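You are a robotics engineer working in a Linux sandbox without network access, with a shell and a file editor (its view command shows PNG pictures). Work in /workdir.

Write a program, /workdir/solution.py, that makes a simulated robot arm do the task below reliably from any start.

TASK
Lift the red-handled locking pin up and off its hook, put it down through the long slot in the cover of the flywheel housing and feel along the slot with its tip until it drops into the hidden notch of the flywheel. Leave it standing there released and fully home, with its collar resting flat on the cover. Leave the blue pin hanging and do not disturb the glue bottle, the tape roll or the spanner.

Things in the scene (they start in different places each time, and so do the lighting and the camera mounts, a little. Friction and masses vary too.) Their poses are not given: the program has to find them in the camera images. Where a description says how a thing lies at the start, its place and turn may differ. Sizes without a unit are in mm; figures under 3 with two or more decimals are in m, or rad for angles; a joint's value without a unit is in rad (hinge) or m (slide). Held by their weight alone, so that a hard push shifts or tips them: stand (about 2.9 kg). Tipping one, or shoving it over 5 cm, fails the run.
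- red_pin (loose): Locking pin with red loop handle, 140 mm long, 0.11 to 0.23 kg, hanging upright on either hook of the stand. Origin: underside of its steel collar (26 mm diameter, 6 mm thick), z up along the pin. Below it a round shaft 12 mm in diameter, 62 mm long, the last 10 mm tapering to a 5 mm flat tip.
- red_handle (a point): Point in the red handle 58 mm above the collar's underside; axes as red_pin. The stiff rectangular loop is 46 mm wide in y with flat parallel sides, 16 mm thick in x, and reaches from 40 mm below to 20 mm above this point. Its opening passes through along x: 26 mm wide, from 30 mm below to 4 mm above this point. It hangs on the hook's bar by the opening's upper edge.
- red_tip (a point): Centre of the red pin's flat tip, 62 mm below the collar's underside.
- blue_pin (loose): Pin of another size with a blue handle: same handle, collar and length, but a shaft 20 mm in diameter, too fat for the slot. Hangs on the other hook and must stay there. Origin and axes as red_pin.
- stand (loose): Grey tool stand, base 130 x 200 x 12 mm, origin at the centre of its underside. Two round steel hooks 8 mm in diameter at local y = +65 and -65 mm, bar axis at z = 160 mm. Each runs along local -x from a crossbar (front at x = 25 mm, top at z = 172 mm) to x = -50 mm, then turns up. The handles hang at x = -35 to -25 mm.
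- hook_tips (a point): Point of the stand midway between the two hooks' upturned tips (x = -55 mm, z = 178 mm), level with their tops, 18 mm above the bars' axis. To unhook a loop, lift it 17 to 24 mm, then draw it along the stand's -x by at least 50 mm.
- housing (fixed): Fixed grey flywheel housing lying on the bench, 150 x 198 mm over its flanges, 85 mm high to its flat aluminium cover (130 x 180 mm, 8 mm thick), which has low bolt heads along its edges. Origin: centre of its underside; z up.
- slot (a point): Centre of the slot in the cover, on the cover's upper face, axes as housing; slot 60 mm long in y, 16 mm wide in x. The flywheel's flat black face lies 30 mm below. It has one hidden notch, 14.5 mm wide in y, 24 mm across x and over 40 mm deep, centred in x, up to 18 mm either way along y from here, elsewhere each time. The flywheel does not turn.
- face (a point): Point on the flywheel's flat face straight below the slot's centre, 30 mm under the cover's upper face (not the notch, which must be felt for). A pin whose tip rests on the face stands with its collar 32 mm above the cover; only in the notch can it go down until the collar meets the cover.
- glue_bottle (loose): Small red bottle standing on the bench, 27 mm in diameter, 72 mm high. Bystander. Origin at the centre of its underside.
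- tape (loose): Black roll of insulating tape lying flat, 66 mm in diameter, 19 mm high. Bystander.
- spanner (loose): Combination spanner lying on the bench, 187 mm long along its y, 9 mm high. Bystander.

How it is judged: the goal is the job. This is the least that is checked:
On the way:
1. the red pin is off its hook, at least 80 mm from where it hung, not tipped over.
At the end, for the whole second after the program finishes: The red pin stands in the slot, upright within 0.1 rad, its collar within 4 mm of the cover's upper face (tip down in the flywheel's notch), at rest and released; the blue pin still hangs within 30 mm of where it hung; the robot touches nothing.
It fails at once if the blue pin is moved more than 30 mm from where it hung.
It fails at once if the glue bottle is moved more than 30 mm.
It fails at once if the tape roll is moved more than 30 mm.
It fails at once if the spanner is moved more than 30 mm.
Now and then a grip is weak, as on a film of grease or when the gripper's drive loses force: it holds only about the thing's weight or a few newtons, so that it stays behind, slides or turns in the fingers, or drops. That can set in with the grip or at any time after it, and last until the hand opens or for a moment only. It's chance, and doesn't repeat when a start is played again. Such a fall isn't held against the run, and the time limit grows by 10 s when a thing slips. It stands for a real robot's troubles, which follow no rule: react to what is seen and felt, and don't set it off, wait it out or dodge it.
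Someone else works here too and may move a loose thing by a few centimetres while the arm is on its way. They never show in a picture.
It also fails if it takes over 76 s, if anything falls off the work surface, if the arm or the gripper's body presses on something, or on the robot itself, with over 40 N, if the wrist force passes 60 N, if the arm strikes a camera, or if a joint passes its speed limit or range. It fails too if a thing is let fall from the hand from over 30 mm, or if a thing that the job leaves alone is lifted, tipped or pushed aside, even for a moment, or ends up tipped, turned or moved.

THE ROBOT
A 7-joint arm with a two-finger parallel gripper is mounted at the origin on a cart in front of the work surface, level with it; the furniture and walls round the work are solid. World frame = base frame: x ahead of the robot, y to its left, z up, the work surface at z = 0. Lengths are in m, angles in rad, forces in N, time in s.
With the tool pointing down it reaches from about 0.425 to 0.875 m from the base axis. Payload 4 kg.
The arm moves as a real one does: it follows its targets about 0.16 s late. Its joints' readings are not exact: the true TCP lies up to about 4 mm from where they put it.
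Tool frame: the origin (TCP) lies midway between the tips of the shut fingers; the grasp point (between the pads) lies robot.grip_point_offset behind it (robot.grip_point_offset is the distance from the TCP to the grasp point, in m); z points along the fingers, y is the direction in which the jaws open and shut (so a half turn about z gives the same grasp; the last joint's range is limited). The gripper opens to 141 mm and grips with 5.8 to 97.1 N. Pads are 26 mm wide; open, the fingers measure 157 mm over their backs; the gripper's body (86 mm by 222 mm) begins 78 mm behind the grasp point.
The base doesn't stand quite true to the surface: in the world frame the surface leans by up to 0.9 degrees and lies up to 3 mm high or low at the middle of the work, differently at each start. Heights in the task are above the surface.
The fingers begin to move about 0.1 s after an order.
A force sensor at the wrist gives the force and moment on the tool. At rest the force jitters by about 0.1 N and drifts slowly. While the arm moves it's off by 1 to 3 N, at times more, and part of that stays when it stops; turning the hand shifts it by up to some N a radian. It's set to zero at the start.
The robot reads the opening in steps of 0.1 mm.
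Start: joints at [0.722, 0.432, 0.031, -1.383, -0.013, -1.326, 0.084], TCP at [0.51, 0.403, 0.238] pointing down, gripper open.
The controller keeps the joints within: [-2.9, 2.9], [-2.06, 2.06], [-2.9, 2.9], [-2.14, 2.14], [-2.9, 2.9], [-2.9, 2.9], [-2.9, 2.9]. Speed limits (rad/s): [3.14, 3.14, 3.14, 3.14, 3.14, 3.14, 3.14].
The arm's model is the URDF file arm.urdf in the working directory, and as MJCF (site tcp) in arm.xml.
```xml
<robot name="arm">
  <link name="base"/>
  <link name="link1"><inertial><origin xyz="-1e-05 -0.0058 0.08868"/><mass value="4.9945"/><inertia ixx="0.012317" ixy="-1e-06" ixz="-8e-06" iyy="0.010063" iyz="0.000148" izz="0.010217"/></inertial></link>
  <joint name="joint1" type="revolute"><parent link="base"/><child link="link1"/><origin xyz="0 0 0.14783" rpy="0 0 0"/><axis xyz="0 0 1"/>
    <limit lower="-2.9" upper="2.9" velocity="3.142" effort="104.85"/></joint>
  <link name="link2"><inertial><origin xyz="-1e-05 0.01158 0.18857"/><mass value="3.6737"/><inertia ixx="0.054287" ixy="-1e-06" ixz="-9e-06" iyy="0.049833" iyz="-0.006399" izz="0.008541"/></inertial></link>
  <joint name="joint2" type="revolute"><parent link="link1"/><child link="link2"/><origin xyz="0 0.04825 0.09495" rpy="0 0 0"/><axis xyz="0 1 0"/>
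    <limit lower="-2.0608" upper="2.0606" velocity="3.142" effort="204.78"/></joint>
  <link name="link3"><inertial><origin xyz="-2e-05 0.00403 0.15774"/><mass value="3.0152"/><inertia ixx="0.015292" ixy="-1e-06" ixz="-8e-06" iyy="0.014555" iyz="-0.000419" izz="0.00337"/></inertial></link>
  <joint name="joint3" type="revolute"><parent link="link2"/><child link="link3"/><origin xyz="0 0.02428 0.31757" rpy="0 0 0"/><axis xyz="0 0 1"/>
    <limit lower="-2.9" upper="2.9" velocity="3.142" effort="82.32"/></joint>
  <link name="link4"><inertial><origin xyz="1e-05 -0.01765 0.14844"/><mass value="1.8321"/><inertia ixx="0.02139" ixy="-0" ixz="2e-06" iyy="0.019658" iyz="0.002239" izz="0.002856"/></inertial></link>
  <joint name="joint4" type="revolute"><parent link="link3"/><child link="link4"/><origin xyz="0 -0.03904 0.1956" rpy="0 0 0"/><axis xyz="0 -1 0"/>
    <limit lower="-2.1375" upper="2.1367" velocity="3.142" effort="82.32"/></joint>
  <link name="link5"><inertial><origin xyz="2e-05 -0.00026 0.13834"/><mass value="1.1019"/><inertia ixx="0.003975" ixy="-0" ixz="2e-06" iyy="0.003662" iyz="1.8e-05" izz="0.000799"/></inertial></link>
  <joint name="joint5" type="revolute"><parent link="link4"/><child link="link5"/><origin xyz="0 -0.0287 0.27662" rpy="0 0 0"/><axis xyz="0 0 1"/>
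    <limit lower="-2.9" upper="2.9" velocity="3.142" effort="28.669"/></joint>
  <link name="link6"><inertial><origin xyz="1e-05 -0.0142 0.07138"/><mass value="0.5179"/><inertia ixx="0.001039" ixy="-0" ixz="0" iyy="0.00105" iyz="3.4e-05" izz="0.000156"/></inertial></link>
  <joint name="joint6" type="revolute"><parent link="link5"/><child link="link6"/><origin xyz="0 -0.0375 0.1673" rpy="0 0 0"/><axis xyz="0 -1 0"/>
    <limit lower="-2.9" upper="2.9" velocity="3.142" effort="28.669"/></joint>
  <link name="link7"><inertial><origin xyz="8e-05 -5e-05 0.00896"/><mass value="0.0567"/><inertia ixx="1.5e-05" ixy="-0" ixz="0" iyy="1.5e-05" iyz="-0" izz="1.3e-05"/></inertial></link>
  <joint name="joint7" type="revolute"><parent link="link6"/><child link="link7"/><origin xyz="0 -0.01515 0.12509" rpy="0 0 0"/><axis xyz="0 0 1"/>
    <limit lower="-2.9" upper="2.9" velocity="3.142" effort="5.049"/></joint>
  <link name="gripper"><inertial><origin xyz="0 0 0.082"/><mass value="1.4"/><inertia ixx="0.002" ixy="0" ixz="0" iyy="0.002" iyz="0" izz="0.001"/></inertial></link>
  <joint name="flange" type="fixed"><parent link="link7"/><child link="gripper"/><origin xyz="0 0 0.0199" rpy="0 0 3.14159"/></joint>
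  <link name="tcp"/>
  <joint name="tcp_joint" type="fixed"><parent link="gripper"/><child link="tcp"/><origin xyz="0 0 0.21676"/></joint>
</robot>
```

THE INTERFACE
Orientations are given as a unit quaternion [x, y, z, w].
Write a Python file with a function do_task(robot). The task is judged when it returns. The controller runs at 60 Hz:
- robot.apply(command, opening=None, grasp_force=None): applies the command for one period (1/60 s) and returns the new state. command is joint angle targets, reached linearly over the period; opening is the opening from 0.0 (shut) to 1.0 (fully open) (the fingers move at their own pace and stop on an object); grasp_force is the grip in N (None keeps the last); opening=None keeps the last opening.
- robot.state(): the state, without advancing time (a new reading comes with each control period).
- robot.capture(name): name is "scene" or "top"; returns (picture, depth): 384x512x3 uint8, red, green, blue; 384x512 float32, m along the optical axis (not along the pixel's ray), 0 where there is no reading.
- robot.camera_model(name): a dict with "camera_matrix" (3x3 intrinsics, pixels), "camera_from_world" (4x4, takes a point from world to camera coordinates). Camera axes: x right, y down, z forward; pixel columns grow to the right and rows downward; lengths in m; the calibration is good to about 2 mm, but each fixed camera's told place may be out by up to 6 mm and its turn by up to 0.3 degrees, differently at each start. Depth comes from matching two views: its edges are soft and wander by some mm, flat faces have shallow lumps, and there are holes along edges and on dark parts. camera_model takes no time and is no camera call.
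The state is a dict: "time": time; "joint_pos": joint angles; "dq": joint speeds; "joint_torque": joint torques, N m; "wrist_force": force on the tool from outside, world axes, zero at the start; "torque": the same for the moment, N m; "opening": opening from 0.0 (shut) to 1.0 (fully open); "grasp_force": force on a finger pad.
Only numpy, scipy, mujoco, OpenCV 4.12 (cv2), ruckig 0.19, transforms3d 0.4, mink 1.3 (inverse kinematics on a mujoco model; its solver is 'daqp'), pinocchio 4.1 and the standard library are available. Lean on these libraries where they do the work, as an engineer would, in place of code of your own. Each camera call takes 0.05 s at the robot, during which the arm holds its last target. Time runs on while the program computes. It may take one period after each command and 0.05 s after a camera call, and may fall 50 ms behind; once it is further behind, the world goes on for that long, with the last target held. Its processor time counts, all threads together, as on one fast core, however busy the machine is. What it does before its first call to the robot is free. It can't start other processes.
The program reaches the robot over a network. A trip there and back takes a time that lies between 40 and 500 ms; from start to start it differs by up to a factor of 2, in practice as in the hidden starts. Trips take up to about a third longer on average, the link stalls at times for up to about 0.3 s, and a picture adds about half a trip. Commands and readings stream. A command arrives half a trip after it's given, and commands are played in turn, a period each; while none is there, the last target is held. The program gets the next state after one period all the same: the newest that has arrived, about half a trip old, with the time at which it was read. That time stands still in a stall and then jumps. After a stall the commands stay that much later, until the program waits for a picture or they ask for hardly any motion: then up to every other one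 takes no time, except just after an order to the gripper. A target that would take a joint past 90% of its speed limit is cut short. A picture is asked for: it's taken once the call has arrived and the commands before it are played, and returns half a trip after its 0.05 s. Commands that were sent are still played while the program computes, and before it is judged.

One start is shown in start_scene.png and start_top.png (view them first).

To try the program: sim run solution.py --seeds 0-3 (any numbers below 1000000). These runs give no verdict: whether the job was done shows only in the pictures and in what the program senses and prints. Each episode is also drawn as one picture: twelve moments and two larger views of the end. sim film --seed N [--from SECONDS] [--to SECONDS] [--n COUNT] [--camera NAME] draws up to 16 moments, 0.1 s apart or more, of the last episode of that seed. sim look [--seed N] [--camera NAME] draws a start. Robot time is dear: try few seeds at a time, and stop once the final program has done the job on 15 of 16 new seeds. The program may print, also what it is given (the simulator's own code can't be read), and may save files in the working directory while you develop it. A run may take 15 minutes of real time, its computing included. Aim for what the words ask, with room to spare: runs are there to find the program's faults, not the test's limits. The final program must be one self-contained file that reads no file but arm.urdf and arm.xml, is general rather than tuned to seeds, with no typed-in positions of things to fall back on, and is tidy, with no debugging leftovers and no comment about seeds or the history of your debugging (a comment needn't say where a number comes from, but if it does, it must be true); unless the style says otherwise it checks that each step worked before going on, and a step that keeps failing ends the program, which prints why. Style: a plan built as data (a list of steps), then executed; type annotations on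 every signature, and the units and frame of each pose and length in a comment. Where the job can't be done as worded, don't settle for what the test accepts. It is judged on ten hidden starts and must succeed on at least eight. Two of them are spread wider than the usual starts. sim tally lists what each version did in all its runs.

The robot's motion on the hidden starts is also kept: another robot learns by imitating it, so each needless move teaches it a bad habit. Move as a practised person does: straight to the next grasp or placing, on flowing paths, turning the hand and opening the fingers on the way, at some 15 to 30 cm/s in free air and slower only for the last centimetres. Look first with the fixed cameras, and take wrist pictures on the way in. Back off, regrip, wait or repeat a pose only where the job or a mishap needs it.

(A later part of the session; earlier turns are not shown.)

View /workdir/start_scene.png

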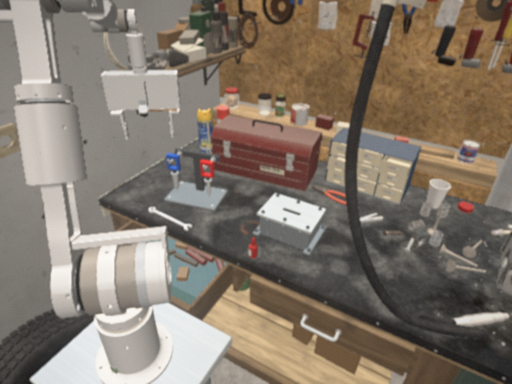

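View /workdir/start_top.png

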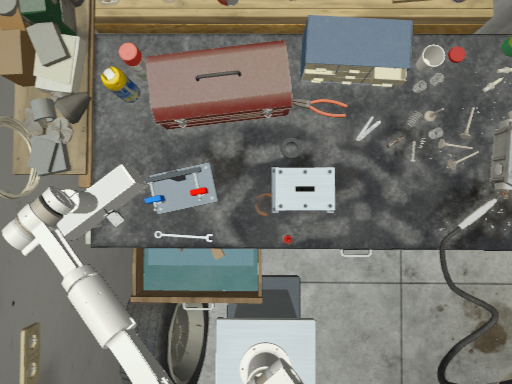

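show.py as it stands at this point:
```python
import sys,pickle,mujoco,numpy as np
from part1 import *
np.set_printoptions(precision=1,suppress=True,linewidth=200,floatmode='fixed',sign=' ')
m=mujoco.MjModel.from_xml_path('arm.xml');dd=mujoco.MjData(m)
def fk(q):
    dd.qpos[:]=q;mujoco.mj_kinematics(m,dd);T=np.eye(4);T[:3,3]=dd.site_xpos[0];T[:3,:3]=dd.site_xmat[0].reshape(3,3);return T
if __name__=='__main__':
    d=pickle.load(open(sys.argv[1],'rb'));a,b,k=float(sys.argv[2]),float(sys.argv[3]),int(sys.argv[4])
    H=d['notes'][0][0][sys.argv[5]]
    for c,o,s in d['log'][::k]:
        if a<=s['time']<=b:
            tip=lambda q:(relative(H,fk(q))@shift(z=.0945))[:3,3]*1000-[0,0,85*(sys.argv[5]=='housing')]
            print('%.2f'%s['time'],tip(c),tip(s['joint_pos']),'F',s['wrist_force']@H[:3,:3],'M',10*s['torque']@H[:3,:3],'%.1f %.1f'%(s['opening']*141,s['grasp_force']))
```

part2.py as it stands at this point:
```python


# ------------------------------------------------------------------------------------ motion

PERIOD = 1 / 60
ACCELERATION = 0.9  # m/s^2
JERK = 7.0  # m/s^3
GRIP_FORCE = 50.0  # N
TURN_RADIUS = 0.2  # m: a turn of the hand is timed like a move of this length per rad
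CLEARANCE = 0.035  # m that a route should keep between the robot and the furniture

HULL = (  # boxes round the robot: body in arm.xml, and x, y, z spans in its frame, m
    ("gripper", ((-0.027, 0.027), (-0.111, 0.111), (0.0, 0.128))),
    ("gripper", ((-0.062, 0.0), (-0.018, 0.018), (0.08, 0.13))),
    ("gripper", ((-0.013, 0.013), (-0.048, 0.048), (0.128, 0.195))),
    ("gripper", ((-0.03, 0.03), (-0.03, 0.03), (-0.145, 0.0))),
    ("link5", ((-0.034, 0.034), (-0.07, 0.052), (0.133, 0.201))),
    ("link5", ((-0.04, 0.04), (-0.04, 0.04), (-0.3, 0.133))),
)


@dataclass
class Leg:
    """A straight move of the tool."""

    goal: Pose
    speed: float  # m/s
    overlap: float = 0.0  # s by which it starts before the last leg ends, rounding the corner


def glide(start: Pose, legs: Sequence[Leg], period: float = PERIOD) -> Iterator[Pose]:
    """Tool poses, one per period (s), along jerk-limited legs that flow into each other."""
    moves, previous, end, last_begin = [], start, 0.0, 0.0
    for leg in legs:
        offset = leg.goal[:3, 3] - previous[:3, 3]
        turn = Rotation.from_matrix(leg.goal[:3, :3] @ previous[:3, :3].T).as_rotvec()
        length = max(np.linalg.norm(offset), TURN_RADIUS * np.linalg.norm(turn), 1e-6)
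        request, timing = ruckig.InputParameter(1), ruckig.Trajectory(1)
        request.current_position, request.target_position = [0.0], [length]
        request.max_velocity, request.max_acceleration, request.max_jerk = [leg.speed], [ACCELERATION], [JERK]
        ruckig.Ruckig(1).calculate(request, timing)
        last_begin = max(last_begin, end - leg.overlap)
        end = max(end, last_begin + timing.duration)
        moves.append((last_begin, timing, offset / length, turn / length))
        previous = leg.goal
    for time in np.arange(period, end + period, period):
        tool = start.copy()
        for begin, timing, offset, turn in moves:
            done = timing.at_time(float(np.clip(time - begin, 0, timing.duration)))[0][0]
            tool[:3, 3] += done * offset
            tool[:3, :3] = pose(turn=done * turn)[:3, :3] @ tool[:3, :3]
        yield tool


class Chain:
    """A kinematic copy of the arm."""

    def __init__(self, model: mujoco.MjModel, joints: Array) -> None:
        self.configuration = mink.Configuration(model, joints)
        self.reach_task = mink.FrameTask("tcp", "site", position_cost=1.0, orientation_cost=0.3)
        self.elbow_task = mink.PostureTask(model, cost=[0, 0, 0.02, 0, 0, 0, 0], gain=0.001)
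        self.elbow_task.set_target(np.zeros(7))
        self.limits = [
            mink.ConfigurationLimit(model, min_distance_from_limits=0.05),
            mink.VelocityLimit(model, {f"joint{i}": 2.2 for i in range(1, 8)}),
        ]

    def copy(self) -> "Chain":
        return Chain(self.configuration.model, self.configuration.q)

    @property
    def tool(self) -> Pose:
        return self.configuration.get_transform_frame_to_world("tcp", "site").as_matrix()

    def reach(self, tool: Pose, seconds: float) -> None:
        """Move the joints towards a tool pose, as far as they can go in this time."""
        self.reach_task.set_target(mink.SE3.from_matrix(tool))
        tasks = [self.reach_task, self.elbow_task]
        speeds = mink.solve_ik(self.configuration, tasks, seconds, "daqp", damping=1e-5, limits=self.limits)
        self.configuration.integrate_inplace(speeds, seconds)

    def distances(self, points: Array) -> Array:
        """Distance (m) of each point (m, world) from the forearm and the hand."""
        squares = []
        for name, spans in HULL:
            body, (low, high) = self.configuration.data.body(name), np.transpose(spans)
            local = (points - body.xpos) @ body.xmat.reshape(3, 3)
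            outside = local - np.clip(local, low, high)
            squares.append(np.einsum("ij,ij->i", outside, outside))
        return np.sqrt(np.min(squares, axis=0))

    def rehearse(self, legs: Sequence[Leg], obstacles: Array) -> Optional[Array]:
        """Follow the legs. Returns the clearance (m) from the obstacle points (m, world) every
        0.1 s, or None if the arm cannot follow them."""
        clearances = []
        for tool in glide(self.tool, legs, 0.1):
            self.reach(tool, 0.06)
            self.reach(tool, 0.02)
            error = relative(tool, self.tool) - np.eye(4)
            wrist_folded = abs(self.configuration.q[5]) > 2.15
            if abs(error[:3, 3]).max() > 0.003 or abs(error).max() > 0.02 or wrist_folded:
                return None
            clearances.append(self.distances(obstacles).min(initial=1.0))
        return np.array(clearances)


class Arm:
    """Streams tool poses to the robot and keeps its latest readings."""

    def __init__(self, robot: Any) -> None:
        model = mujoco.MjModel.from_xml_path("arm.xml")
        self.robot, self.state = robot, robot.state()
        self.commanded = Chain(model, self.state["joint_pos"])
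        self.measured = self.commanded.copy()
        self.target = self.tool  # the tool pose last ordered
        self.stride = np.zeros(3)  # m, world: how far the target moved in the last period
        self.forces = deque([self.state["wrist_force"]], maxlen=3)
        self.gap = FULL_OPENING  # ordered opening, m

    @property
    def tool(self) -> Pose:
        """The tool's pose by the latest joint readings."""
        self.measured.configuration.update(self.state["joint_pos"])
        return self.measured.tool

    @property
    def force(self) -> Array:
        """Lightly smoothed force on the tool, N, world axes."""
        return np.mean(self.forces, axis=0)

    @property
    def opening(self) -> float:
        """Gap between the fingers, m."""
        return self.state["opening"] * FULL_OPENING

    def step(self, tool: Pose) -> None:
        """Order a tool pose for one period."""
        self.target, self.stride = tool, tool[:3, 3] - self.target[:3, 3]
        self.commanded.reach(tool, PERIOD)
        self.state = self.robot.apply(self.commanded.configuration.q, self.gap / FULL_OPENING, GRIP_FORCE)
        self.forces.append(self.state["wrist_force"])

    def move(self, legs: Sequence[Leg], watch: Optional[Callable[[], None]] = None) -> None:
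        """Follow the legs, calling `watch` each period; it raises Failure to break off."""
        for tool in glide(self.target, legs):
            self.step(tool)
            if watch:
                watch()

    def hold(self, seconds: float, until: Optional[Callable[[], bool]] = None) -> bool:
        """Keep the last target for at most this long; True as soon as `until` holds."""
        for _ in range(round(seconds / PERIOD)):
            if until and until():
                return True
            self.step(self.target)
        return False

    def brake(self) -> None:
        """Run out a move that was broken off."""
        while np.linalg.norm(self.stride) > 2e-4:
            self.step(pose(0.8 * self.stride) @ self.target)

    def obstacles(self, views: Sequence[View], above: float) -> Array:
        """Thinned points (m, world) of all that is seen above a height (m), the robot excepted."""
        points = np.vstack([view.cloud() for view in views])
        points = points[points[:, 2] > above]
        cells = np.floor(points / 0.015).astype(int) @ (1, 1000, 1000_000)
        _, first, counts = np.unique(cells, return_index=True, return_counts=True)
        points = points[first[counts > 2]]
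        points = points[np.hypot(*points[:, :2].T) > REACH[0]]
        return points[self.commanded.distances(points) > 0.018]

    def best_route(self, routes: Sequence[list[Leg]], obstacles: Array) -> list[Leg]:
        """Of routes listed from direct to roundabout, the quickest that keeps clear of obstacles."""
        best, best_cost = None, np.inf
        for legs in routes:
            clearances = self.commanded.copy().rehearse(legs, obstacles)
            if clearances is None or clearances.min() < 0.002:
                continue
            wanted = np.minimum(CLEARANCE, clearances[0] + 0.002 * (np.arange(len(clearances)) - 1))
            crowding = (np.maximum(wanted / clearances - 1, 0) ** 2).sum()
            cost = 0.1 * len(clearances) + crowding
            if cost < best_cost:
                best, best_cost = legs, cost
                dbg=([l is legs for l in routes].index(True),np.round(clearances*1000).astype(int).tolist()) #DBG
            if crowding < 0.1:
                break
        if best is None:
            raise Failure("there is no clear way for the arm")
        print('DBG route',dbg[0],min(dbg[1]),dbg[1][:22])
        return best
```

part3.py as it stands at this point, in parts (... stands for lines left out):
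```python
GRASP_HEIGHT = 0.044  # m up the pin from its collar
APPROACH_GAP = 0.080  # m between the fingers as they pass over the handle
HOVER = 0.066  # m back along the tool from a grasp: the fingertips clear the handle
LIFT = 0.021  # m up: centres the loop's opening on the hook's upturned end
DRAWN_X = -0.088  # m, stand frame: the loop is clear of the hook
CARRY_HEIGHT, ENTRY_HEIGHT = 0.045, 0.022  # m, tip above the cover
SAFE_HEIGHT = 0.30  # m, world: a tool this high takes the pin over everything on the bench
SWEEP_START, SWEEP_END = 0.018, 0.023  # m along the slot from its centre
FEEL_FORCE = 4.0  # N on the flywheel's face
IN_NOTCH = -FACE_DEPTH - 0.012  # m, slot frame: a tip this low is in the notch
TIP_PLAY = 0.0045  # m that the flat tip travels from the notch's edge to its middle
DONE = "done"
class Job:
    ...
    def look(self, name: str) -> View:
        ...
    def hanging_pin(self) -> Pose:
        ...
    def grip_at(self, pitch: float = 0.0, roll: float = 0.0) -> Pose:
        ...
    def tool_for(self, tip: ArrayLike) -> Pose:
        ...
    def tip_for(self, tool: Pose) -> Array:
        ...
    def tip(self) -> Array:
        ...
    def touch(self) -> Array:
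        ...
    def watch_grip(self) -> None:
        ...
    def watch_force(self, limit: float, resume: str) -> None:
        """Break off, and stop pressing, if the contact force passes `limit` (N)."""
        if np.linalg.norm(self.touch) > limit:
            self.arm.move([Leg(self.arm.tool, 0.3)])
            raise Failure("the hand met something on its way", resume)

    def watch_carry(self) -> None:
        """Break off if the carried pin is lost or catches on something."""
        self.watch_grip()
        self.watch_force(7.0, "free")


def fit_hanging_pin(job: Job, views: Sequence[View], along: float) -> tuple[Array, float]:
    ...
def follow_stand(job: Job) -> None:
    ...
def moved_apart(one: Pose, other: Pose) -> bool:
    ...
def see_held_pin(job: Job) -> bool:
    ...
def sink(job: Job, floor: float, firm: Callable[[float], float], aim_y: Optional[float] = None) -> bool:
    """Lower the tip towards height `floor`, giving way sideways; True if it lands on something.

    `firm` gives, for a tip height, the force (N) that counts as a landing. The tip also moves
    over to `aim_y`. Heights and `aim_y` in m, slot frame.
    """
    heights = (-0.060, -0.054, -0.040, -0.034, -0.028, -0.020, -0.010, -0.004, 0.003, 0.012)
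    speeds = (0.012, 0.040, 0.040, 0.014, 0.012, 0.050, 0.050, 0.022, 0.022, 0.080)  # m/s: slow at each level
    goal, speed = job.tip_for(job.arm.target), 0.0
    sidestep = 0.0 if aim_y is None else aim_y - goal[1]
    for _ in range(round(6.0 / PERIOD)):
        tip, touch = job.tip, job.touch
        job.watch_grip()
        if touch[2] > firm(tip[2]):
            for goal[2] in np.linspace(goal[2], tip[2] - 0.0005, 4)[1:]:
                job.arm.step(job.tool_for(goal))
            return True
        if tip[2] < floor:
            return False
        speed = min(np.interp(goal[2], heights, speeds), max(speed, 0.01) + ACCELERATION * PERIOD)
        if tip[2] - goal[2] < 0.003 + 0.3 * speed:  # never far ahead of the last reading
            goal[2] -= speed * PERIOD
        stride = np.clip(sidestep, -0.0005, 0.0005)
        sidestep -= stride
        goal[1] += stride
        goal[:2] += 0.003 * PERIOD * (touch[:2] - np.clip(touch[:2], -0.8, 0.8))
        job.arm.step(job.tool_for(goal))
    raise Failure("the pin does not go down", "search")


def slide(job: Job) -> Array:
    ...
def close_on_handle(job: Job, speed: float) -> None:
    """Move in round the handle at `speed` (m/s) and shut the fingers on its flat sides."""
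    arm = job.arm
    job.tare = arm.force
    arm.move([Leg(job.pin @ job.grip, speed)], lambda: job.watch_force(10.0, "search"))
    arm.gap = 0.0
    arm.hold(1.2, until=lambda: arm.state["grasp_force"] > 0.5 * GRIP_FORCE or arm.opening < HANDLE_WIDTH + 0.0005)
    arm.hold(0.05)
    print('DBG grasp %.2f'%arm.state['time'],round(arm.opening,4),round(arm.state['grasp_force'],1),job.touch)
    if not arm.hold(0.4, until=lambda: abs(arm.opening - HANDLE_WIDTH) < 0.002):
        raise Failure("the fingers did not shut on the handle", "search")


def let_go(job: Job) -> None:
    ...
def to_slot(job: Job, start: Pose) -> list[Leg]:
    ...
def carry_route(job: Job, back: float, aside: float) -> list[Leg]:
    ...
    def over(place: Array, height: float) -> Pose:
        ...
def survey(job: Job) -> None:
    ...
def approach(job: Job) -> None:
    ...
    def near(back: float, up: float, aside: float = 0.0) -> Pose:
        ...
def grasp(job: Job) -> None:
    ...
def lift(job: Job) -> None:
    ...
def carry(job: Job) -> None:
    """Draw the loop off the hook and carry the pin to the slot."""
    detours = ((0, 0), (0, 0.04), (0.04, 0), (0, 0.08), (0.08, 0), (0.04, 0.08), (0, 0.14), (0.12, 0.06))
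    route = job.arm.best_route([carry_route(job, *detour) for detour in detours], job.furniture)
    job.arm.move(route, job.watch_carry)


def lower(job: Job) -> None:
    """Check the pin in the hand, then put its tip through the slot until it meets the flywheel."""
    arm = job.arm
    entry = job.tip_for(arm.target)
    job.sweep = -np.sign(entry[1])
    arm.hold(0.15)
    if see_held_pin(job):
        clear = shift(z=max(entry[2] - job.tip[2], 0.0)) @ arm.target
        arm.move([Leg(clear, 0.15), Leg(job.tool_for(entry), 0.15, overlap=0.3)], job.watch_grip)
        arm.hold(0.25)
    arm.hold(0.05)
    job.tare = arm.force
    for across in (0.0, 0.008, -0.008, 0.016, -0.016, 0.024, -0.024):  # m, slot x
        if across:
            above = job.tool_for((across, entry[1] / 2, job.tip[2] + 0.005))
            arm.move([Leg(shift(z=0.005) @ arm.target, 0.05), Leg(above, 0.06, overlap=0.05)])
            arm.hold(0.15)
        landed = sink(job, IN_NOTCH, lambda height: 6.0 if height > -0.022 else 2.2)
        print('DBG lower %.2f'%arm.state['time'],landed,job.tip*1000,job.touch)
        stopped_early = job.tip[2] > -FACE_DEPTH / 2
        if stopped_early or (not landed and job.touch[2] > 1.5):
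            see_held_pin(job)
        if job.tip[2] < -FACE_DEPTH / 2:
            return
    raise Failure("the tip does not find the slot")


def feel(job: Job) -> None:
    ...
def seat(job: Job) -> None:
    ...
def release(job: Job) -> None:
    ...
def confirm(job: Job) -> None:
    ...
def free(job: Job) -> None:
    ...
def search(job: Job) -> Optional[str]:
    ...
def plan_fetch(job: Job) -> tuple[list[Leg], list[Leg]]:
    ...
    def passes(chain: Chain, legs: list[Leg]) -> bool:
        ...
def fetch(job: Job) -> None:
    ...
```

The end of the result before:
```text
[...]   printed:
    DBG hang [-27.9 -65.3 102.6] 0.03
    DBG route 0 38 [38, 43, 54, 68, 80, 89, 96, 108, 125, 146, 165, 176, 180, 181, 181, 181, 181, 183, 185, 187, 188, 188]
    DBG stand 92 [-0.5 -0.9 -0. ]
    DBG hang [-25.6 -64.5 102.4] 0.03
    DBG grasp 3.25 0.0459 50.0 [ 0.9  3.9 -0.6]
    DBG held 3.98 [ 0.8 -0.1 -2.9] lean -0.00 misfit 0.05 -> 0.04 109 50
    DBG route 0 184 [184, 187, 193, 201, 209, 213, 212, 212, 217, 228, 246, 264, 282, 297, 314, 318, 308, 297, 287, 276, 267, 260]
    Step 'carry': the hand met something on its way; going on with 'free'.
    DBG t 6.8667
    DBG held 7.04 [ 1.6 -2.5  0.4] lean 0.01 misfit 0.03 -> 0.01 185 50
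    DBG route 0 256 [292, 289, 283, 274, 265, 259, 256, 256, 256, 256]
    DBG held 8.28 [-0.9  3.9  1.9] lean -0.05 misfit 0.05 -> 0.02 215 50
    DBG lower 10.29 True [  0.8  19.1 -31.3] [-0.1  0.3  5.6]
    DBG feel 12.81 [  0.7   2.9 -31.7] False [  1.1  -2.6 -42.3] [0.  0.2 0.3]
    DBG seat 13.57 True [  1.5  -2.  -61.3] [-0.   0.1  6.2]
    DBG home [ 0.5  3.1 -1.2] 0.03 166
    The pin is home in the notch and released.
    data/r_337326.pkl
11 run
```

```bash
cd /workdir; python show.py data/r_713734.pkl 1.7 5.5 5 stand; echo; python show.py data/r_337326.pkl 1.8 3.5 6 stand;  python show.py data/r_337326.pkl 6.4 7.1 5 stand; echo; python show.py data/r_995475.pkl 9.5 13.2 6 housing
```

```text
1.71 [-28.1 -62.9 106.6] [-32.6 -59.6 109.0] F [ 2.2 -2.5 -0.3] M [-2.4 -1.8 -0.0] 80.0 0.0
1.93 [-28.1 -62.9 106.0] [-28.2 -63.9 107.0] F [ 0.7 -0.9 -0.3] M [-0.7 -0.4  0.0] 80.0 0.0
2.01 [-28.2 -62.9 101.3] [-29.8 -61.4 106.9] F [ 0.6 -0.3  0.2] M [-0.2 -0.1 -0.0] 80.0 0.0
2.09 [-28.2 -62.8  91.9] [-31.2 -59.6 106.4] F [-1.4  1.7  0.5] M [ 1.5  2.0 -0.2] 80.0 0.0
2.17 [-28.2 -62.8  81.0] [-29.6 -60.6 104.5] F [ 0.2  0.0  1.0] M [ 0.1  0.2  0.0] 80.0 0.0
2.26 [-28.2 -62.7  70.2] [-28.5 -61.1  98.2] F [-0.1 -0.6  1.4] M [-0.0  0.1 -0.0] 80.0 0.0
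2.34 [-28.3 -62.6  59.4] [-28.3 -61.9  88.2] F [-0.2  0.7  1.0] M [-0.2  0.2 -0.1] 80.0 0.0
2.42 [-28.3 -62.5  49.1] [-28.3 -62.3  77.1] F [-0.8  0.2  0.1] M [ 0.1  0.1 -0.1] 80.0 0.0
2.51 [-28.3 -62.5  42.4] [-28.3 -62.5  65.9] F [ 0.3 -0.1  0.0] M [-0.2  0.1 -0.1] 80.0 0.0
2.59 [-28.3 -62.5  40.7] [-28.3 -62.8  55.2] F [ 0.1 -0.2  0.1] M [-0.0  0.3 -0.1] 80.0 0.0
2.67 [-28.3 -62.5  40.6] [-28.3 -63.2  47.1] F [-0.1  0.0 -0.8] M [ 0.0  0.1  0.0] 80.0 0.0
2.76 [-28.3 -62.5  40.6] [-28.1 -63.4  42.9] F [-0.3  0.3 -1.0] M [-0.0  0.2 -0.1] 80.0 0.0
2.84 [-28.3 -62.5  40.6] [-27.7 -63.3  41.5] F [ 0.3 -0.2 -0.2] M [-0.1  0.2 -0.0] 76.1 0.0
2.92 [-28.3 -62.5  40.6] [-27.5 -63.0  41.1] F [ 0.1 -0.3 -0.2] M [-0.2  0.1  0.1] 65.7 0.0
3.01 [-28.3 -62.5  40.6] [-27.8 -62.7  40.9] F [-0.1  0.1 -0.0] M [-0.1  0.3 -0.2] 54.1 0.0
3.09 [-28.3 -62.5  40.6] [-27.9 -62.6  40.8] F [ 0.4 -0.3  0.3] M [-0.7 -0.2  0.0] 45.9 50.0
3.17 [-28.3 -62.5  40.8] [-28.0 -62.5  40.8] F [ 0.6 -0.3  0.3] M [-0.3 -0.6  0.0] 45.9 50.0
3.26 [-28.2 -62.5  43.4] [-28.0 -62.5  40.8] F [ 0.7 -0.2  0.6] M [-0.4 -0.9  0.2] 45.9 50.0
3.34 [-27.8 -62.5  50.0] [-28.0 -62.5  40.8] F [ 0.7 -0.4  0.6] M [-0.5 -0.8 -0.0] 45.9 50.0
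3.42 [-27.5 -62.6  57.2] [-28.0 -62.5  40.8] F [ 0.6 -0.3  0.2] M [-0.3 -0.7 -0.0] 45.9 50.0
3.51 [-27.3 -62.6  61.1] [-29.7 -64.3  42.6] F [-0.4  0.2 -4.1] M [-0.1  0.1  0.0] 45.9 50.0
3.59 [-27.3 -62.6  61.6] [-30.6 -65.8  49.1] F [-0.5 -0.9 -2.2] M [-1.0  0.7 -0.1] 45.9 50.0
3.86 [-27.3 -62.6  61.6] [-28.1 -62.4  60.3] F [-0.2 -0.1 -2.0] M [-0.0  0.3  0.0] 45.9 50.0
3.95 [-28.4 -62.6  61.6] [-28.2 -62.7  60.9] F [-0.3  0.0 -1.9] M [-0.1  0.2 -0.1] 45.9 50.0
4.03 [-34.2 -62.6  61.6] [-28.2 -62.8  61.2] F [ 0.1  0.0 -2.1] M [-0.1 -0.2  0.0] 45.9 50.0
4.12 [-45.1 -62.6  61.7] [-28.1 -62.7  61.9] F [ 0.3 -0.2 -2.3] M [-0.1  0.2  0.1] 45.9 50.0
4.19 [-57.6 -62.6  61.7] [-28.3 -61.5  63.2] F [ 1.6 -1.0 -1.6] M [-1.1 -1.3 -0.1] 45.9 50.0
4.28 [-70.1 -62.6  61.7] [-37.3 -61.5  63.2] F [ 0.9  0.1 -2.0] M [-0.3 -0.4 -0.0] 45.9 50.0
4.36 [-81.0 -62.6  62.8] [-48.1 -61.9  62.8] F [ 0.1  0.4 -1.5] M [-0.2  0.1 -0.1] 45.9 50.0
4.45 [-86.9 -62.7  68.3] [-62.2 -62.3  62.6] F [ 0.2 -0.4 -1.3] M [-0.0  0.2 -0.1] 45.9 50.0
4.53 [-88.1 -62.8  79.9] [-75.6 -63.5  63.3] F [-0.4 -1.6 -1.8] M [-1.9  1.4  0.1] 45.9 50.0
4.62 [-88.1 -62.9  95.9] [-85.5 -60.2  67.0] F [-4.1  2.9 -2.8] M [ 3.1  4.4  0.0] 45.9 50.0
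4.70 [-88.1 -63.1  98.9] [-88.5 -61.2  74.4] F [-1.0  0.4 -4.2] M [ 0.2  0.2 -0.3] 45.9 50.0
4.78 [-87.9 -62.7  95.3] [-91.1 -64.3  85.9] F [-0.2 -1.6 -0.8] M [-1.6  0.8  0.1] 45.9 50.0
4.87 [-87.6 -61.8  87.0] [-90.0 -62.6  93.8] F [ 0.1  0.4  0.0] M [ 0.3 -0.1 -0.1] 45.9 50.0
4.95 [-87.2 -60.8  77.4] [-89.5 -62.1  94.7] F [-0.0  0.6 -3.0] M [ 0.2  0.0 -0.1] 45.9 50.0
5.03 [-86.9 -60.0  70.4] [-87.9 -59.9  93.1] F [ 0.2  0.8  0.7] M [ 0.2  0.1  0.0] 45.9 50.0
5.12 [-86.8 -59.8  68.4] [-85.6 -57.2  85.4] F [ 0.9  2.1 -2.0] M [ 1.8 -1.3 -0.1] 45.9 50.0
5.38 [-86.8 -59.8  68.4] [-87.0 -60.3  69.9] F [ 0.2  0.1 -1.8] M [ 0.1  0.1 -0.1] 45.9 50.0
5.46 [-86.8 -59.8  70.2] [-86.7 -60.0  69.2] F [ 0.0  0.2 -1.7] M [-0.1  0.3  0.1] 45.9 50.0

2.00 [-27.8 -65.4 106.4] [-27.8 -66.7 107.1] F [ 0.1 -0.2  0.0] M [-0.7  0.1 -0.2] 80.0 0.0
2.10 [-27.9 -65.3 102.6] [-28.1 -64.0 106.7] F [-0.4 -0.5  0.5] M [-0.5  0.1  0.0] 80.0 0.0
2.20 [-28.0 -65.3  91.8] [-27.8 -60.4 106.4] F [ 0.2  0.2  0.0] M [ 0.0 -0.1  0.1] 80.0 0.0
2.29 [-28.1 -65.2  78.8] [-27.0 -60.2 104.6] F [ 0.0  0.6  0.6] M [ 0.2  0.0  0.0] 80.0 0.0
2.40 [-28.2 -65.1  65.8] [-26.9 -61.9  95.9] F [ 0.4  0.3  0.6] M [-0.1  0.0 -0.1] 80.0 0.0
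2.50 [-28.3 -65.0  52.9] [-27.5 -63.1  83.5] F [-0.0  0.7 -0.5] M [-0.2  0.1  0.0] 80.0 0.0
2.60 [-28.4 -64.9  43.2] [-27.9 -64.1  70.1] F [ 0.3 -0.2 -0.2] M [-0.1  0.1 -0.1] 80.0 0.0
2.70 [-28.4 -64.9  40.6] [-28.2 -65.0  57.1] F [ 1.0  0.3  0.3] M [-0.0 -0.0 -0.1] 80.0 0.0
2.79 [-28.4 -64.9  40.6] [-28.4 -66.1  47.6] F [ 0.3  0.5 -1.1] M [-0.2 -0.1 -0.1] 80.0 0.0
2.90 [-28.4 -64.9  40.6] [-28.3 -66.8  42.4] F [-0.1  0.3 -0.7] M [-0.1 -0.1 -0.3] 80.0 0.0
3.00 [-28.4 -64.9  40.6] [-28.1 -66.1  41.2] F [-0.0  0.1 -0.3] M [-0.1 -0.2 -0.3] 73.2 0.0
3.10 [-28.4 -64.9  40.6] [-28.0 -65.5  40.9] F [-0.0  0.0 -0.1] M [-0.1  0.1  0.0] 59.9 0.0
3.19 [-28.4 -64.9  40.6] [-28.3 -65.4  40.8] F [ 0.0 -0.0 -1.0] M [-0.7  0.1 -0.2] 47.0 0.3
3.30 [-28.4 -64.9  40.6] [-28.4 -65.3  40.7] F [ 0.2 -0.5 -0.0] M [-1.0 -0.4  0.0] 45.9 50.0
3.40 [-28.3 -64.9  43.3] [-28.4 -65.2  40.7] F [ 0.2 -0.4  0.4] M [-1.1 -0.4  0.1] 45.9 50.0
3.50 [-27.8 -65.0  51.4] [-28.4 -65.1  40.7] F [ 0.0 -0.6  0.5] M [-1.1 -0.3 -0.1] 45.9 50.0
6.42 [  19.1 -324.8  130.9] [  25.8 -345.7  131.6] F [ 0.5 -4.1 -1.7] M [-4.8 -0.1  0.1] 45.9 50.0
6.51 [  10.4 -309.7  131.5] [  26.8 -344.4  131.2] F [ 0.1 -0.2 -2.0] M [-0.5  0.2 -0.2] 45.9 50.0
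6.59 [   2.1 -295.2  132.1] [  25.9 -337.4  130.6] F [ 1.8 -1.8 -2.5] M [-1.7 -1.8 -0.0] 45.9 50.0
6.68 [  -3.9 -284.8  132.6] [  18.8 -324.0  130.4] F [ 0.1 -0.5 -2.4] M [-1.0 -0.4  0.1] 45.9 50.0
6.77 [  -6.7 -279.8  132.8] [  11.0 -309.8  131.2] F [ 0.3  0.2 -1.9] M [ 0.1  0.1  0.0] 45.9 50.0
6.85 [  -7.3 -278.8  132.8] [   3.4 -295.7  132.1] F [ 0.1  0.3 -2.9] M [-0.0  0.2 -0.1] 45.9 50.0

9.56 [  0.9  18.3 -32.7] [  0.4  17.9 -29.0] F [ 0.3  0.1 -0.8] M [-0.3 -2.2 -0.1] 45.9 50.0
9.65 [  0.9  18.4 -34.1] [  0.4  17.8 -30.1] F [-0.4  0.3  2.1] M [ 0.7 -1.1 -0.2] 45.9 50.0
9.75 [  0.9  18.2 -30.3] [  0.6  17.8 -30.3] F [-0.5  0.4  6.2] M [ 1.3  0.2 -0.1] 45.9 50.0
9.86 [  0.9  17.3 -29.7] [  0.5  17.8 -30.4] F [-0.5  0.4 10.5] M [ 1.8 -0.0 -0.1] 45.9 50.0
9.94 [  0.9  15.7 -29.4] [  0.6  17.8 -30.5] F [-0.6  0.2 10.3] M [ 0.8  0.2 -0.1] 45.9 50.0
10.06 [  0.9  14.1 -29.4] [  0.5  17.8 -30.4] F [-0.4  0.3 10.3] M [ 1.1 -0.1 -0.1] 45.9 50.0
10.15 [  0.9  12.5 -29.5] [  0.5  17.8 -30.4] F [-0.3  0.5  7.8] M [ 1.4 -0.2  0.1] 45.9 50.0
10.26 [  0.9  10.9 -29.8] [  0.5  17.8 -30.2] F [-0.5  0.4  4.6] M [ 1.3 -0.1 -0.1] 45.9 50.0
10.36 [  0.9   9.3 -30.0] [  0.5  17.8 -30.2] F [-0.6  0.6  4.8] M [ 1.4  0.1 -0.2] 45.9 50.0
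10.45 [  0.9   7.7 -30.1] [  0.5  17.7 -30.2] F [ 0.3  2.8  4.7] M [ 5.5 -1.0 -0.1] 45.9 50.0
10.56 [  0.9   6.1 -30.1] [  0.4  14.1 -30.2] F [-0.4  1.1  4.4] M [ 4.4 -1.0 -0.4] 45.9 50.0
10.66 [  0.9   4.5 -30.1] [  0.5  11.0 -30.3] F [ 0.2  1.4  4.4] M [ 4.1 -1.0 -0.3] 45.9 50.0
10.75 [  0.9   2.9 -30.1] [  0.5   8.5 -30.3] F [-0.1  1.4  4.2] M [ 4.1 -0.9 -0.2] 45.9 50.0
10.86 [  0.9   1.3 -30.1] [  0.5   6.1 -30.3] F [-0.1  1.4  4.3] M [ 4.1 -0.9 -0.1] 45.9 50.0
10.96 [  0.9  -0.3 -30.1] [  0.5   4.2 -30.3] F [-0.3  1.5  4.3] M [ 3.9 -1.1 -0.1] 45.9 50.0
11.06 [  0.9  -1.9 -30.2] [  0.6   2.5 -30.3] F [-0.1  1.0  3.5] M [ 3.9 -0.9 -0.0] 45.9 50.0
11.16 [  0.9  -3.5 -30.2] [  0.6   0.9 -30.3] F [-0.3  1.3  3.4] M [ 3.6 -1.0  0.1] 45.9 50.0
11.25 [  0.9  -5.1 -30.2] [  0.6  -0.5 -30.3] F [-0.3  1.3  3.5] M [ 3.6 -0.8 -0.1] 45.9 50.0
11.36 [  0.9  -6.7 -30.3] [  0.6  -2.1 -30.3] F [-0.1  1.5  3.1] M [ 3.8 -0.6 -0.1] 45.9 50.0
11.46 [  0.9  -8.3 -30.3] [  0.6  -3.7 -30.3] F [-0.1  1.4  3.3] M [ 3.6 -0.3 -0.2] 45.9 50.0
11.54 [  0.9  -9.9 -30.3] [  0.7  -5.0 -30.3] F [-0.1  1.4  3.7] M [ 3.5 -0.0 -0.2] 45.9 50.0
11.65 [  0.9 -11.5 -30.2] [  0.7  -6.7 -30.3] F [-0.6  1.1  3.3] M [ 3.5  0.2 -0.3] 45.9 50.0
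11.76 [  0.9 -13.1 -30.3] [  0.8  -8.4 -30.3] F [-0.2  1.0  3.7] M [ 3.4  0.2 -0.1] 45.9 50.0
11.86 [  0.9 -14.7 -30.3] [  0.8 -10.0 -30.4] F [-0.2  0.8  3.4] M [ 2.9 -0.1 -0.1] 45.9 50.0
11.96 [  0.9 -16.3 -30.5] [  0.7 -11.6 -30.5] F [-0.4  0.9  1.9] M [ 2.4 -0.1 -0.2] 45.9 50.0
12.05 [  0.9 -17.9 -31.0] [  0.8 -13.2 -31.0] F [-0.8  0.2 -1.0] M [-0.2  0.3 -0.1] 45.9 50.0
12.16 [  0.9 -17.0 -32.3] [  1.0 -15.8 -31.5] F [-0.7  0.3 -1.3] M [-0.3  0.1  0.0] 45.9 50.0
12.26 [  0.9 -17.0 -33.6] [  0.7 -18.6 -31.4] F [-0.2  0.5 -0.7] M [-0.0 -0.9 -0.2] 45.9 50.0
12.35 [  1.0 -17.0 -35.0] [  0.3 -20.7 -31.5] F [ 1.1 -0.9 -0.9] M [-0.3 -6.6 -0.3] 45.9 50.0
12.45 [  1.3 -17.0 -36.8] [  0.5 -19.9 -31.9] F [ 0.8 -0.1 -0.8] M [-0.8 -4.3 -0.1] 45.9 50.0
12.56 [  1.4 -17.0 -39.6] [  0.9 -19.2 -32.8] F [-0.6  0.2 -1.0] M [-0.1  0.4 -0.2] 45.9 50.0
12.59 [  1.4 -16.9 -43.5] [  1.3 -19.2 -33.0] F [-0.7 -0.0 -1.2] M [-0.0  0.4 -0.3] 45.9 50.0
12.75 [  1.4 -16.9 -47.5] [  1.9 -18.4 -36.3] F [-0.2 -0.2 -1.2] M [-0.2  0.2 -0.2] 45.9 50.0
12.85 [  1.4 -16.8 -51.5] [  1.7 -17.6 -39.1] F [-0.5 -0.0 -1.2] M [-0.2  0.2 -0.3] 45.9 50.0
12.96 [  1.5 -16.8 -55.5] [  1.7 -17.1 -42.7] F [-0.3  0.0 -1.2] M [-0.2  0.3 -0.2] 45.9 50.0
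13.06 [  1.5 -16.8 -57.7] [  1.6 -16.8 -46.7] F [-0.5 -0.0 -1.5] M [-0.1  0.1 -0.1] 45.9 50.0
13.15 [  1.5 -16.8 -59.2] [  1.6 -16.7 -50.4] F [-0.3 -0.4 -1.3] M [-0.4  0.2  0.0] 45.9 50.0
```

```bash
cd /workdir; python - <<'E'
s=open('part2.py').read()
s=s.replace("maxlen=3","maxlen=40").replace("return np.mean(self.forces, axis=0)",'''return np.mean(list(self.forces)[-3:], axis=0)

    def steady_force(self, seconds: float) -> Array:
        """Force on the tool over the last moments, without the jolts of moving; N, world axes."""
        return np.median(list(self.forces)[-round(seconds / PERIOD) :], axis=0)''').replace("JERK = 7.0","JERK = 5.5")
open('part2.py','w').write(s)
s=open('part3.py').read()
s=s.replace("if np.linalg.norm(self.touch) > limit:","if np.linalg.norm(self.arm.steady_force(0.08) - self.tare) > limit:").replace('watch_force(7.0, "free")','watch_force(8.0, "free")')
s=s.replace("    job.tare = arm.force\n    arm.move([Leg(job.pin","    job.tare = arm.steady_force(0.65)\n    arm.move([Leg(job.pin")
s=s.replace("    job.arm.move(route, job.watch_carry)","    job.tare = job.arm.state[\"wrist_force\"]\n    job.arm.move(route, job.watch_carry)")
s=s.replace("    arm.hold(0.05)\n    job.tare = arm.force\n","    job.tare = arm.state[\"wrist_force\"]\n")
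s=s.replace("        if tip[2] < floor:\n            return False\n","        if tip[2] < floor:\n            return False\n        if tip[2] > 0.005 and np.linalg.norm(touch) < 3.0:\n            job.tare = job.arm.steady_force(0.4)\n")
open('part3.py','w').write(s)
E
cat > inj.py <<'E'

_ap=Rec.apply
def _apply(s,c,o=None,g=None):
    if not hasattr(s,'rng'):
        s.rng=np.random.default_rng(int(abs(s.camera_model('top')['camera_from_world'][1,3])*1e9));s.n=0;s.at=int(s.rng.uniform(*RANGE)*60);print('INJ at',s.at/60)
    if s.step=='carry':
        s.n+=1
        if s.at<s.n<s.at+LEN:o=.37
    return _ap(s,c,o,g)
Rec.apply=_apply
def _survey(job):
    survey(job);a=int(abs(REC.camera_model('top')['camera_from_world'][1,3])*1e9)%628/100
    job.stand=job.stand@planar(.035*np.cos(a),.035*np.sin(a),.15*np.sin(3*a))
PLAN[0]=Step('survey',_survey,'approach')
RANGE=(.4,1.8);LEN=16
E
cat part1.py part2.py part3.py part4.py rec.py > dev.py; cat dev.py inj.py > drop.py; sim run drop.py --seeds 30-33 | cut -c1-170
```

```text
seed 30: ran (14.05 s, 1.07 s of it while the program computed)
  peaks (forces smoothed over 0.04 s; joint_speed as a share of its limit): {'wrist_N': 3.3, 'joint_speed': 0.39}
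  printed:
    DBG hang [-31.5 -64.2 101.9] 0.03
    DBG route 0 37 [37, 42, 53, 67, 79, 86, 91, 104, 123, 146, 173, 203, 231, 257, 281, 298, 308, 310, 310, 310, 310, 310]
    INJ at 1.6666666666666667
    DBG stand 77 [20.  25.1  0. ]
    DBG stand 138 [19.1 29.3  0. ]
    DBG hang [-28.9 -60.6 102.1] 0.01
    Step 'approach': the pin has been moved; going on with 'approach'.
    DBG t 2.5667
    DBG route 0 292 [309, 306, 301, 295, 293, 292, 292, 292, 292, 293, 293, 294, 295, 295, 295]
    DBG stand 80 [ 0.6 -4.1  0. ]
    DBG stand 129 [-0.3 -1.4  0. ]
    DBG hang [-30.4 -62.3 102. ] 0.06
    DBG grasp 4.80 0.0459 50.0 [-0.   0.1  0.2]
    DBG route 0 168 [293, 291, 286, 282, 278, 276, 276, 276, 277, 284, 299, 317, 327, 313, 298, 281, 267, 258, 252, 243, 228, 213]
    Step 'carry': the pin has left the fingers; going on with 'search'.
    DBG t 7.7417
    DBG hang [-32.1 -63.8 102. ] 1.0
    DBG route 0 197 [199, 199, 198, 197, 197, 198, 203, 214, 230, 247, 263, 278, 291, 302, 313, 310, 283, 260, 246, 240, 240]
    DBG loose 2 [0.166, 0.171, 0.174, 0.191, 0.192, 0.193, 0.194, 0.195]
    DBG found [ 462.3 -181.8  -14. ] [[ 33.5 -94.2   0.3]
     [ 92.6  32.9 -18.5]
     [ 17.3   6.5  98.3]] [ -0.3 126.6 -99.8]
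    Giving up at step 'fetch': the pin lies where the arm cannot take it and stand it up.
    data/r_716666.pkl
seed 31: ran (13.89 s, 1.15 s of it while the program computed)
  peaks (forces smoothed over 0.04 s; joint_speed as a share of its limit): {'wrist_N': 4.58, 'joint_speed': 0.41}
  printed:
    DBG hang [-36.6  65.6 102.1] 0.03
    DBG route 7 27 [27, 29, 33, 37, 41, 41, 40, 37, 34, 30, 32, 41, 43, 43, 43, 42, 41, 40, 37, 36, 36]
    INJ at 1.4166666666666667
    DBG stand 93 [ 16.4 -31.3   0. ]
    DBG stand 168 [ 16.9 -30.6  -0. ]
    DBG hang [-35.4  66.8 102.1] 0.03
    Step 'approach': the pin has been moved; going on with 'approach'.
    DBG t 2.2917
    DBG route 8 37 [43, 47, 45, 46, 55, 64, 66, 57, 44, 37, 39, 46, 50, 50, 50, 49, 48, 48, 48, 48, 48]
    DBG stand 91 [-0.7 -0.6  0. ]
    DBG hang [-29.9  68.7 102.4] 0.98
    DBG grasp 5.16 0.0459 50.0 [ 0.1  0.9 -0.3]
    DBG held 5.87 [ 2.  -2.  -1.2] lean -0.02 misfit 0.12 -> 0.09 30 50
    DBG route 1 27 [27, 27, 27, 29, 30, 31, 33, 38, 40, 36, 33, 35, 43, 60, 83, 108, 133, 157, 180, 201, 220, 243]
    Step 'carry': the pin has left the fingers; going on with 'search'.
    DBG t 7.9333
    DBG hang [-37.   65.6 102.3] 1.0
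    DBG route 0 210 [210, 210, 210, 210, 210, 211, 219, 235, 260, 287, 315, 318, 307, 295, 282, 269, 259, 254, 253, 253]
    DBG loose 2 [0.018, 0.141, 0.141, 0.143, 0.143, 0.144, 0.144, 0.195]
    DBG found [495.5 170.2  22.1] [[ 99.6  -7.9   3.1]
     [ -3.    0.8 100. ]
     [ -7.9 -99.7   0.6]] [-21.8 501.6 -62.4]
    Giving up at step 'fetch': the pin lies where the arm cannot take it and stand it up.
    data/r_218380.pkl
seed 32: ran (30.94 s, 1.69 s of it while the program computed)
  peaks (forces smoothed over 0.04 s; joint_speed as a share of its limit): {'wrist_N': 14.78, 'joint_speed': 0.49}
  printed:
    DBG hang [-29.9  65.2 102.6] 0.03
    DBG route 1 40 [40, 43, 49, 54, 55, 50, 50, 59, 64, 64, 57, 53, 53, 53, 53, 53, 53, 56, 61, 68, 74, 76]
    INJ at 1.6166666666666667
    DBG stand 77 [25.2 21.6  0. ]
    DBG stand 135 [26.8 22.   0. ]
    DBG hang [-26.1  66.  102.6] 0.02
    Step 'approach': the pin has been moved; going on with 'approach'.
    DBG t 2.3167
    DBG route 0 34 [53, 49, 42, 37, 35, 34, 34, 34, 37, 43, 52, 61, 65, 65]
    DBG stand 80 [-1.6 -0.3  0. ]
    DBG hang [-26.5  66.  102.6] 0.02
    DBG grasp 4.42 0.0459 50.0 [ 0.1 -0.4  0.6]
    DBG held 5.22 [ 0.2 -0.6 -1. ] lean -0.02 misfit 0.04 -> 0.04 79 50
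    DBG route 0 48 [48, 49, 51, 56, 58, 60, 58, 57, 57, 64, 79, 102, 129, 156, 183, 211, 238, 266, 294, 321, 312, 302]
    Step 'carry': the pin has left the fingers; going on with 'search'.
    DBG t 7.6167
    DBG hang [-30.6  64.7 102.8] 1.0
    DBG route 0 185 [266, 266, 266, 266, 266, 267, 271, 279, 291, 304, 315, 321, 295, 268, 242, 218, 200, 189, 186, 185]
    DBG loose 2 [0.01, 0.01, 0.01, 0.01, 0.011, 0.011, 0.011, 0.027, 0.199, 0.215, 0.216, 0.272, 0.296, 0.301, 0.302, 0.338]
    DBG found [555.5  14.5  13.8] [[  4.7   2.4 -99.9]
     [ 98.  -19.5   4.1]
     [-19.4 -98.   -3.2]] [ 21.2 281.  -73.1]
    DBG fetch [-45.   0.  30.]
    DBG grasp 18.65 0.0456 50.0 [0.4 0.7 0.5]
    DBG held 24.10 [ 0.  -0.   9.1] lean -0.01 misfit 0.11 -> 0.01 20 50
    DBG lower 27.26 False [  2.6  17.3 -42.2] [-0.2 -0.5  0.1]
    DBG seat 27.83 True [  4.7  17.2 -55.5] [-2.3 -1.3 13.6]
    DBG home [ 0.  -0.6  5.1] 0.02 16
    The pin is home in the notch and released.
    data/r_013948.pkl
seed 33: ran (12.5 s, 0.65 s of it while the program computed)
  peaks (forces smoothed over 0.04 s; joint_speed as a share of its limit): {'wrist_N': 4.33, 'joint_speed': 0.28}
  printed:
    DBG hang [-33.5  67.6 102. ] 0.02
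    DBG route 0 46 [46, 50, 57, 64, 65, 60, 66, 83, 109, 136, 159, 176, 186, 189, 189, 189, 189, 189, 190, 193, 195, 196]
    INJ at 0.9166666666666666
    DBG stand 25 [ 1.5 26.1  0. ]
    DBG stand 148 [-22.3  27.5  -0. ]
    DBG hang [-32.8  69.  101.8] 0.02
    Step 'approach': the pin has been moved; going on with 'approach'.
    DBG t 2.2333
    DBG route 0 158 [188, 183, 173, 164, 159, 158, 158, 158, 158, 159, 161, 164, 166, 166, 166]
    DBG stand 88 [ 0.1 -1.8  0. ]
    DBG hang [-34.1  68.7 102. ] 0.03
    DBG grasp 4.33 0.0459 50.0 [-0.3  0.8  0.3]
    DBG route 0 152 [161, 159, 157, 155, 155, 154, 153, 152, 154, 163, 181, 205, 230, 255, 280, 305, 329, 335, 323, 316, 313, 308]
    Step 'carry': the pin has left the fingers; going on with 'search'.
    DBG t 6.5917
    DBG hang [-13.   67.3 101.9] 1.0
    DBG route 0 254 [296, 296, 296, 296, 296, 297, 302, 312, 328, 322, 309, 299, 292, 280, 269, 260, 256, 254, 254]
    DBG loose 2 [0.011, 0.097, 0.097, 0.097, 0.105, 0.106, 0.107, 0.17]
    DBG found [430.7 149.5  22.5] [[ 83.3 -55.3  -1.4]
     [  1.1  -0.8 100. ]
     [-55.3 -83.3  -0. ]] [-175.8  284.1  -61.6]
    Giving up at step 'fetch': the pin lies where the arm cannot take it and stand it up.
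    data/r_897086.pkl
seed 30 drawn, picture: /workdir/pics/film_47_30.png
seed 31 drawn, picture: /workdir/pics/film_47_31.png
seed 32 drawn, picture: /workdir/pics/film_47_32.png
seed 33 drawn, picture: /workdir/pics/film_47_33.png
4 run
```

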